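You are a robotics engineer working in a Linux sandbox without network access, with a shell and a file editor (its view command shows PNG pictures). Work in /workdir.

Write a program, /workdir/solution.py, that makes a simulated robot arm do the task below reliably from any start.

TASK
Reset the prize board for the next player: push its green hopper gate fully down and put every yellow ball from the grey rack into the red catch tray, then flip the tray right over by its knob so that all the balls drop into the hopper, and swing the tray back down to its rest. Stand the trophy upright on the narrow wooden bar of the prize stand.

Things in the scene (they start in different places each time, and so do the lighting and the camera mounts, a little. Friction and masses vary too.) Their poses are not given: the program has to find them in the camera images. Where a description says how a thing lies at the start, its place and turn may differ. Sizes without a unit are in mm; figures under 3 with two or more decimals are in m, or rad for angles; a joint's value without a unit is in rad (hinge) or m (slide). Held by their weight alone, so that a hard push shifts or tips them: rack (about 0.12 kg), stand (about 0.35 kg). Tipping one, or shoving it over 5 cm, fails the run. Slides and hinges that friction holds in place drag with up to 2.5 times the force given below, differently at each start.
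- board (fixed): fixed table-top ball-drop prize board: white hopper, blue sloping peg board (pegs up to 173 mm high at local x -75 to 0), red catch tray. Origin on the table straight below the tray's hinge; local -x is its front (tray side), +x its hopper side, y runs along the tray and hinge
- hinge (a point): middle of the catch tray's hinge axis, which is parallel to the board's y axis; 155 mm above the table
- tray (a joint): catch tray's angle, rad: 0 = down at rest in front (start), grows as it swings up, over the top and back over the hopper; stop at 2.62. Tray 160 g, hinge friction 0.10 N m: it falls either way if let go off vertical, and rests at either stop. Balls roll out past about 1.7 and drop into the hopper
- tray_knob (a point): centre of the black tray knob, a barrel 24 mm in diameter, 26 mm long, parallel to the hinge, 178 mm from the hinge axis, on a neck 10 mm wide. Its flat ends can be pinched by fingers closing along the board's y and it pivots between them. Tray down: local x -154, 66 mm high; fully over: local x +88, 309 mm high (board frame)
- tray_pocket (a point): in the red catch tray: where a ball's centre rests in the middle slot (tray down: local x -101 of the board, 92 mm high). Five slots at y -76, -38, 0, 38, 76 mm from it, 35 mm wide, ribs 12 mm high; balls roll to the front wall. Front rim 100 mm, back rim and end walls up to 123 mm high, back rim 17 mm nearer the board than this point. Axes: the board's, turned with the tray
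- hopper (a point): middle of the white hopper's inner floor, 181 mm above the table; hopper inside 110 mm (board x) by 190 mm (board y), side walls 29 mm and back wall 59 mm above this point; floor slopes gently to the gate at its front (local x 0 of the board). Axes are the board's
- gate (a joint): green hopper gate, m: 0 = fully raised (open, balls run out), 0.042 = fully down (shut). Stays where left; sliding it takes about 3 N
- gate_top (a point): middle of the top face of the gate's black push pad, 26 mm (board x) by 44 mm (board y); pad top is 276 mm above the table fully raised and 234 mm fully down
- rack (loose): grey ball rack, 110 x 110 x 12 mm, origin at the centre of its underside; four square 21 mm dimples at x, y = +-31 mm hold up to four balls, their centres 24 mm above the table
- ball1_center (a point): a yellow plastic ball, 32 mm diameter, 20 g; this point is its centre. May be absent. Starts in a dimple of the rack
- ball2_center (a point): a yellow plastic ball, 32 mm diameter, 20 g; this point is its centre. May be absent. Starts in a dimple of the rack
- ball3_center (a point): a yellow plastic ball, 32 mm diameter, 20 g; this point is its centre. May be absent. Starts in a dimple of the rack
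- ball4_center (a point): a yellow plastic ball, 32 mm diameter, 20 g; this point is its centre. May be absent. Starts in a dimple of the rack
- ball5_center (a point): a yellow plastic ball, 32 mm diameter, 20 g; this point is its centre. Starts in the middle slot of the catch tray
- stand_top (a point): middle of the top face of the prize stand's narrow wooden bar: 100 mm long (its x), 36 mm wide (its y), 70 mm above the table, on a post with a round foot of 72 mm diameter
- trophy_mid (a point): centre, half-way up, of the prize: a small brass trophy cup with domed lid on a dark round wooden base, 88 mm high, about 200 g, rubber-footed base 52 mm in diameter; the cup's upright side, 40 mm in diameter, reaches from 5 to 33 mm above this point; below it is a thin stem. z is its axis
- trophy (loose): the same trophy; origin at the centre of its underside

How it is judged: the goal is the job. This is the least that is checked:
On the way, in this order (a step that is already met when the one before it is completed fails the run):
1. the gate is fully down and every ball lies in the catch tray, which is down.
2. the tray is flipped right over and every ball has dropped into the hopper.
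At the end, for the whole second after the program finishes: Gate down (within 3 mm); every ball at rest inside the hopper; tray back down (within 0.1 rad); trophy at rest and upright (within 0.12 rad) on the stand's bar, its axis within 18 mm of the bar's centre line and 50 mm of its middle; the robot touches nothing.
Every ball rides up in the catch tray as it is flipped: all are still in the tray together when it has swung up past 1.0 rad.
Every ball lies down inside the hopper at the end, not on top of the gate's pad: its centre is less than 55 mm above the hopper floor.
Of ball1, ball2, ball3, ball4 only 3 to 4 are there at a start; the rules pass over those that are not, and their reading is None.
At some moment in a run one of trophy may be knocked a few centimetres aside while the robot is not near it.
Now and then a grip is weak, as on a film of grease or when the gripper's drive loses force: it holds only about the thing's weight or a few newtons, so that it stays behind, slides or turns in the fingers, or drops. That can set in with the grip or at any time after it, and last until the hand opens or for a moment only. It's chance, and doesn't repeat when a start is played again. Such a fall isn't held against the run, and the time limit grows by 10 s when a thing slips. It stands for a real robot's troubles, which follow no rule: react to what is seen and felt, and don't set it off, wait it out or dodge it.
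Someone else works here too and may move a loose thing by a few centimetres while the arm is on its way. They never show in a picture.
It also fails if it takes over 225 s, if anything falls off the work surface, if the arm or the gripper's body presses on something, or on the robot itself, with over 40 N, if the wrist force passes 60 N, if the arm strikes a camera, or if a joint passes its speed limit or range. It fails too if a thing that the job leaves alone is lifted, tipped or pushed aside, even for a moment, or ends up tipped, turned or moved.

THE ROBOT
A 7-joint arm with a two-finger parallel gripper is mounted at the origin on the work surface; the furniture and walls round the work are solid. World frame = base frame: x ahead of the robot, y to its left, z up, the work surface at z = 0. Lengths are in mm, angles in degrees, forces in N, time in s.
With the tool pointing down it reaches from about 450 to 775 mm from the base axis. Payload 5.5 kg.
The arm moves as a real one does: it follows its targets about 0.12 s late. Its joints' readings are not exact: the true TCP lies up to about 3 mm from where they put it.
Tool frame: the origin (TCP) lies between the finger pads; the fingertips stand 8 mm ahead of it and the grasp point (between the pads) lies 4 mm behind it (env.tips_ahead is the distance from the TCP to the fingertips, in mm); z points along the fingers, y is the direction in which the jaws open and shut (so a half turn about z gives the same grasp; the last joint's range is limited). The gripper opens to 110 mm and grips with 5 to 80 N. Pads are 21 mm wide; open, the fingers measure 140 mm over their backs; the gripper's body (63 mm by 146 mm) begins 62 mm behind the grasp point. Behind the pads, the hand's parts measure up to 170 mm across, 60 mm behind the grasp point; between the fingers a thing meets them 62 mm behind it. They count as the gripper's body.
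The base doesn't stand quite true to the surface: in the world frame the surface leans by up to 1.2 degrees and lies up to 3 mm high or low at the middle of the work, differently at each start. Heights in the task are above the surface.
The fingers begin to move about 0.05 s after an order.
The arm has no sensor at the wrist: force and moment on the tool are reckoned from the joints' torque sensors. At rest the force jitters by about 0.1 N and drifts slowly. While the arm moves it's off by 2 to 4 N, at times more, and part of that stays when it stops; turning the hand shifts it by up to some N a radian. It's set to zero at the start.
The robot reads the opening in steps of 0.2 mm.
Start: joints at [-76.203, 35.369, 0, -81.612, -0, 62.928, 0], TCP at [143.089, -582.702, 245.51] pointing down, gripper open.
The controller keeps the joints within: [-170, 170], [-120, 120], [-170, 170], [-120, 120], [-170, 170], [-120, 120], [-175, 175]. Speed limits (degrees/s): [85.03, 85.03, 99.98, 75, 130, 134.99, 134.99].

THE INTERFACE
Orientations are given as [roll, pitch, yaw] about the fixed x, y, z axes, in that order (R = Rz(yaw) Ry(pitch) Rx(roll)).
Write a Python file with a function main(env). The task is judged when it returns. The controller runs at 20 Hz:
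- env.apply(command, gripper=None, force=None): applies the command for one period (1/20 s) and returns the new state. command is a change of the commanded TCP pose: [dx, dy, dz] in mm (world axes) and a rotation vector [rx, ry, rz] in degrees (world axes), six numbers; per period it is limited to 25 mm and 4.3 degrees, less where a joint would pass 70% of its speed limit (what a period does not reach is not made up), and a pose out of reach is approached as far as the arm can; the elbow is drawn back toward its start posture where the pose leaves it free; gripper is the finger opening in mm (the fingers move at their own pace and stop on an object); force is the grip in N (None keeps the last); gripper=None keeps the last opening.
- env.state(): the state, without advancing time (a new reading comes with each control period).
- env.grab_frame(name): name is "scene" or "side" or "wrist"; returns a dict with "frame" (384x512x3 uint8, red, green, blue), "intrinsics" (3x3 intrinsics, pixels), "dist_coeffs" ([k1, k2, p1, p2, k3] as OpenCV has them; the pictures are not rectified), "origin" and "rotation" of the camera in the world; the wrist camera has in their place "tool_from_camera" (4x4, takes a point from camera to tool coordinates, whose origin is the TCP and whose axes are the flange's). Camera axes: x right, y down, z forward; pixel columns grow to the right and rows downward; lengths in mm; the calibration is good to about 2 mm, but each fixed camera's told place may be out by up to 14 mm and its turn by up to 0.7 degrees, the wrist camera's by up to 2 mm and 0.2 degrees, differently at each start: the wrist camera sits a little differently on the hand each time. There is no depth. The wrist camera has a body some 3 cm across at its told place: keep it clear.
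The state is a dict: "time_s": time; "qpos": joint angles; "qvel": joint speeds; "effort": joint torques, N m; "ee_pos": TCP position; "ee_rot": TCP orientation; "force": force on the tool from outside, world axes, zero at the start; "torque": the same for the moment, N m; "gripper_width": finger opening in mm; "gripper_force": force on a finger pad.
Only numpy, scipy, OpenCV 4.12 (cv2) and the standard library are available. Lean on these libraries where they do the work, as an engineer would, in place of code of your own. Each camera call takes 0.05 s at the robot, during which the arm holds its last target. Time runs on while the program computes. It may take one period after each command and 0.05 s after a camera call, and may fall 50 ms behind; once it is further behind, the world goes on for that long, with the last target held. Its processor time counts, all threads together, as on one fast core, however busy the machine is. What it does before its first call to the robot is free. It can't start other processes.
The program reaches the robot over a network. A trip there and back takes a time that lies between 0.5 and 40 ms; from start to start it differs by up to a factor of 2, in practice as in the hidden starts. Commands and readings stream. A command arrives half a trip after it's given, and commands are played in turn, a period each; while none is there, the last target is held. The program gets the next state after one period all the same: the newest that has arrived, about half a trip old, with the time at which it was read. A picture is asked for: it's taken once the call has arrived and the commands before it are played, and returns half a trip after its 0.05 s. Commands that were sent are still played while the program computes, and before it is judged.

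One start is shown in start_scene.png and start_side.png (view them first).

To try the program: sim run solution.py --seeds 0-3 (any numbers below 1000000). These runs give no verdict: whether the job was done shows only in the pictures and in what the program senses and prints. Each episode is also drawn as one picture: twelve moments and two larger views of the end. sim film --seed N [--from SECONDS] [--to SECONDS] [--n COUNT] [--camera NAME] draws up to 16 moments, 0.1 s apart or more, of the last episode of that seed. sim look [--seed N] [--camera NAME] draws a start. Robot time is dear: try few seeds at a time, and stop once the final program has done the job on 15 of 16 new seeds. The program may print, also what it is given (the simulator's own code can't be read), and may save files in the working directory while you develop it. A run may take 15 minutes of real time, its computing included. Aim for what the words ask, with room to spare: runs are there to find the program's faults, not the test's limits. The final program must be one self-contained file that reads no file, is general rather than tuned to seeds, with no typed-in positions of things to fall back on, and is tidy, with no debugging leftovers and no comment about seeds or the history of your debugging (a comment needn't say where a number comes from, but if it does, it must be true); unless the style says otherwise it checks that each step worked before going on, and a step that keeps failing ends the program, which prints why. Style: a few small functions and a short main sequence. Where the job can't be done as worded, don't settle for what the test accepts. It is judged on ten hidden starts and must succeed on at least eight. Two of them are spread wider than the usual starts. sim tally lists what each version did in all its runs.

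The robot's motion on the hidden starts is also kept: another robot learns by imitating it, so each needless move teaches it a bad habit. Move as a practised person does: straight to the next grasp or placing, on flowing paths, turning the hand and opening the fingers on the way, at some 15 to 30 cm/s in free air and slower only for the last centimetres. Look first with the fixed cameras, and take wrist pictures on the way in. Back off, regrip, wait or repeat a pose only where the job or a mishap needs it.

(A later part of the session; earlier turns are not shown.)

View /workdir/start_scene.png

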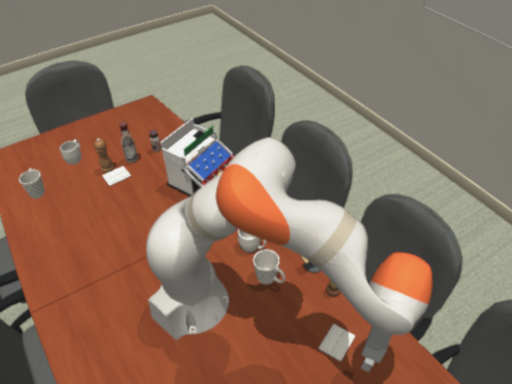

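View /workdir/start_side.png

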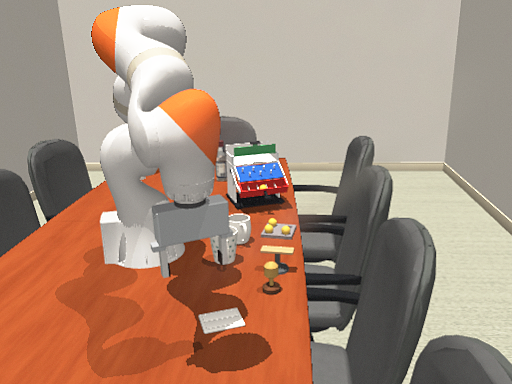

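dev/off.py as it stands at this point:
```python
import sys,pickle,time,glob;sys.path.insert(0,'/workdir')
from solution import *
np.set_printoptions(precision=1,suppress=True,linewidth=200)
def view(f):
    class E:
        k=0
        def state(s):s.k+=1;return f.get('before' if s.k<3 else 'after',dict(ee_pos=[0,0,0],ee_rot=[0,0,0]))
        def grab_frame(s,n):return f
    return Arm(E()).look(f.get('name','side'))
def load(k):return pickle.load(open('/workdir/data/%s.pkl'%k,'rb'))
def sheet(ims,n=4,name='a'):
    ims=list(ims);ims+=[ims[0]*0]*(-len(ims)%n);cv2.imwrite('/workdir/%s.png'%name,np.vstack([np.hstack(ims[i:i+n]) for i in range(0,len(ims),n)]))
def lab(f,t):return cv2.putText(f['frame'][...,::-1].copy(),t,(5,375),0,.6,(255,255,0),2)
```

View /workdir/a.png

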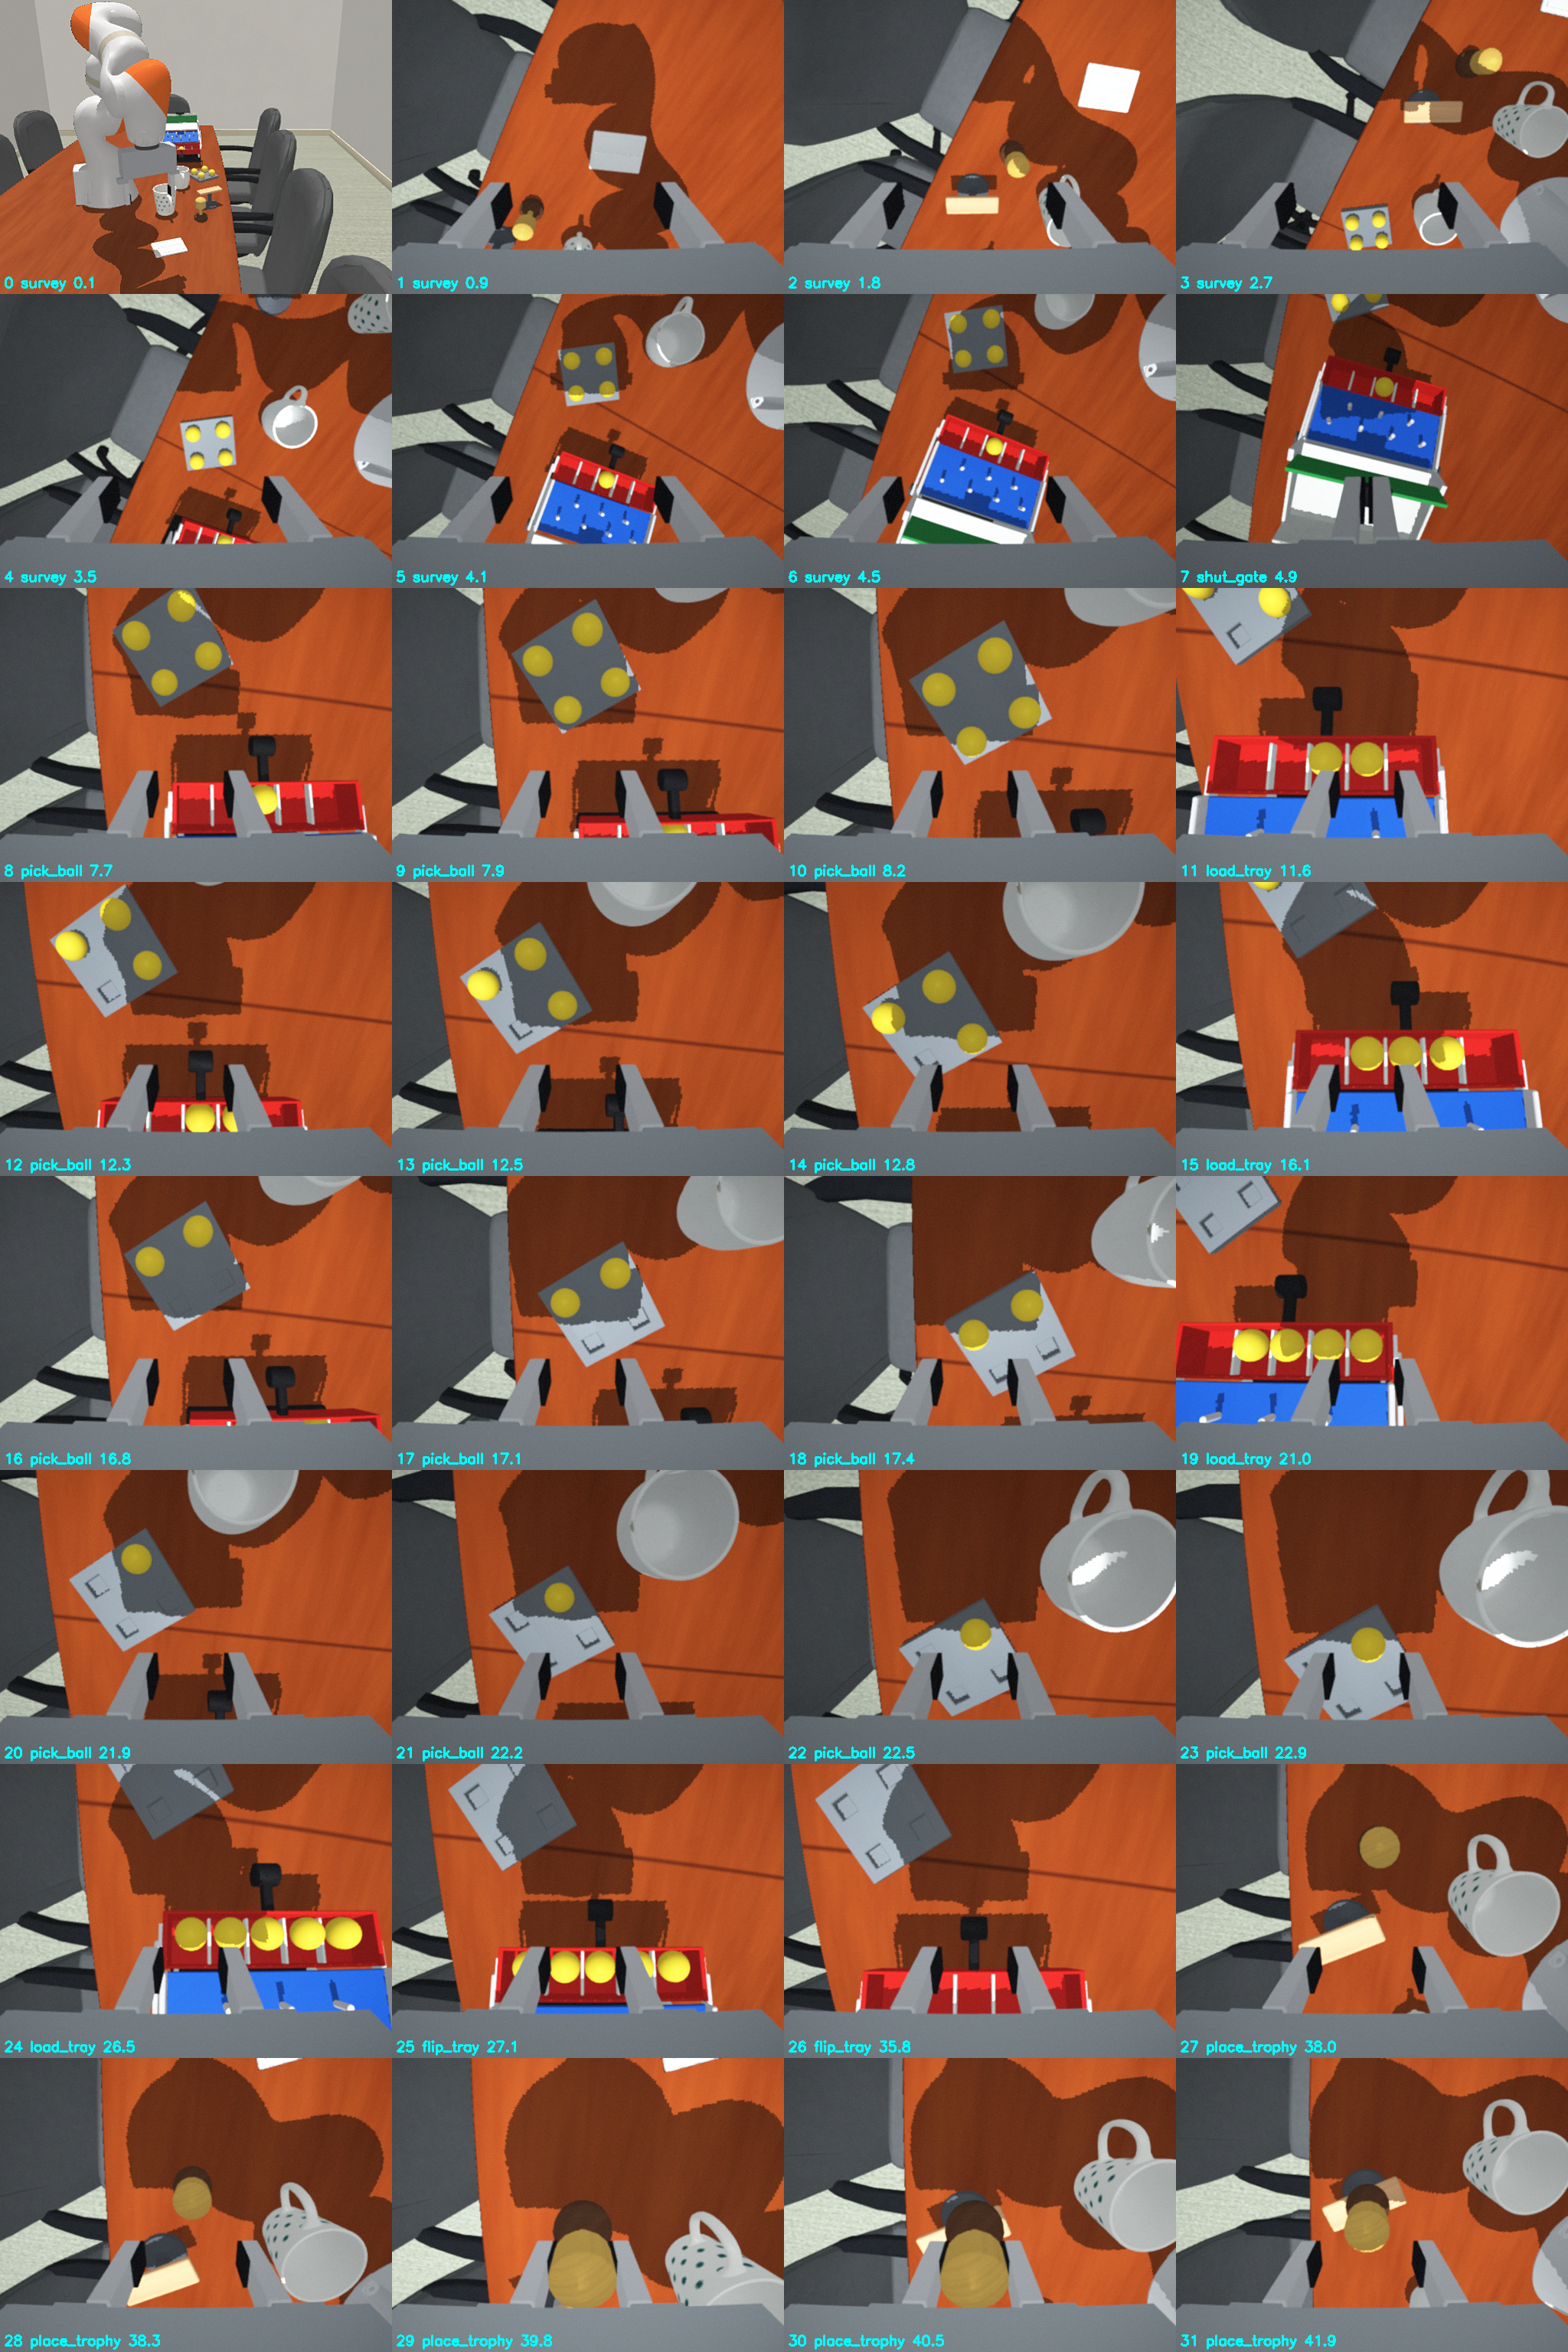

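```bash
cd /workdir/dev; cat > t4.py <<'E'
from off import *
for k,idx in (('p1',range(2,8)),('r_100685',(1,2,3,27,28,29,30,31))):
  fr,log=load(k)
  for i in idx:
    v=view(fr[i]);out=''
    for o in v.outlines(v.yellow,400):
        f=fit_outline(v,o,BRASS,-5,slack=50)
        if f.error<1 and f.pos[2]>-40:out+=' T%s %.2f'%(f.pos,f.error)
    for o in v.outlines(v.wood,500):
        r=cv2.minAreaRect(v.at_height(o,-5+67)[:,:2].astype(np.float32))
        if 80<max(r[1])<120:out+=' B%s'%np.r_[r[0],r[1],r[2]]
    print(k,i,round(v.origin[2]),out)
E
python3 t4.py; sim film --seed 0 --from 29.3 --to 32.3 --n 16 --camera side
```

```text
p1 2 372 
p1 3 363 
p1 4 354  T[ 344.9 -287.8   -3.7] 0.30 B[ 406.5 -185.8  103.9   43.2   15.1]
p1 5 349  T[ 344.4 -288.8   -2.8] 0.17 B[ 405.4 -186.5  103.1   42.1   15.2]
p1 6 349  T[ 344.4 -288.8   -2.9] 0.16 B[ 405.6 -186.7  103.3   42.7   15.2]
p1 7 379  T[ 343.5 -288.5   -3.1] 0.20 B[ 402.4 -187.3  102.1   38.8   14.7]
r_100685 1 386  T[ 346.6 -282.5   -8.5] 0.42
r_100685 2 403  T[ 344.3 -288.2   -3.1] 0.28 B[ 403.7 -186.2  102.5   41.3   15.2]
r_100685 3 419  T[ 342.4 -288.3   -4.8] 0.23 B[ 401.9 -187.7  102.1   37.7   14.7]
r_100685 27 287  T[ 343.6 -289.3   -2.7] 0.11 B[ 404.4 -187.1  103.5   39.1   15. ]
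r_100685 28 274  T[ 344.1 -288.6   -3.7] 0.12 B[ 405.9 -186.3  104.3   42.    14.9]
r_100685 29 221  T[ 342.9 -288.    45.8] 0.67
r_100685 30 269  T[ 385.  -211.6   94.4] 0.85
r_100685 31 308  T[ 398.  -190.7   69.7] 0.60
picture: /workdir/dev/pics/part_0_0.png
```

View /workdir/dev/pics/part_0_0.png

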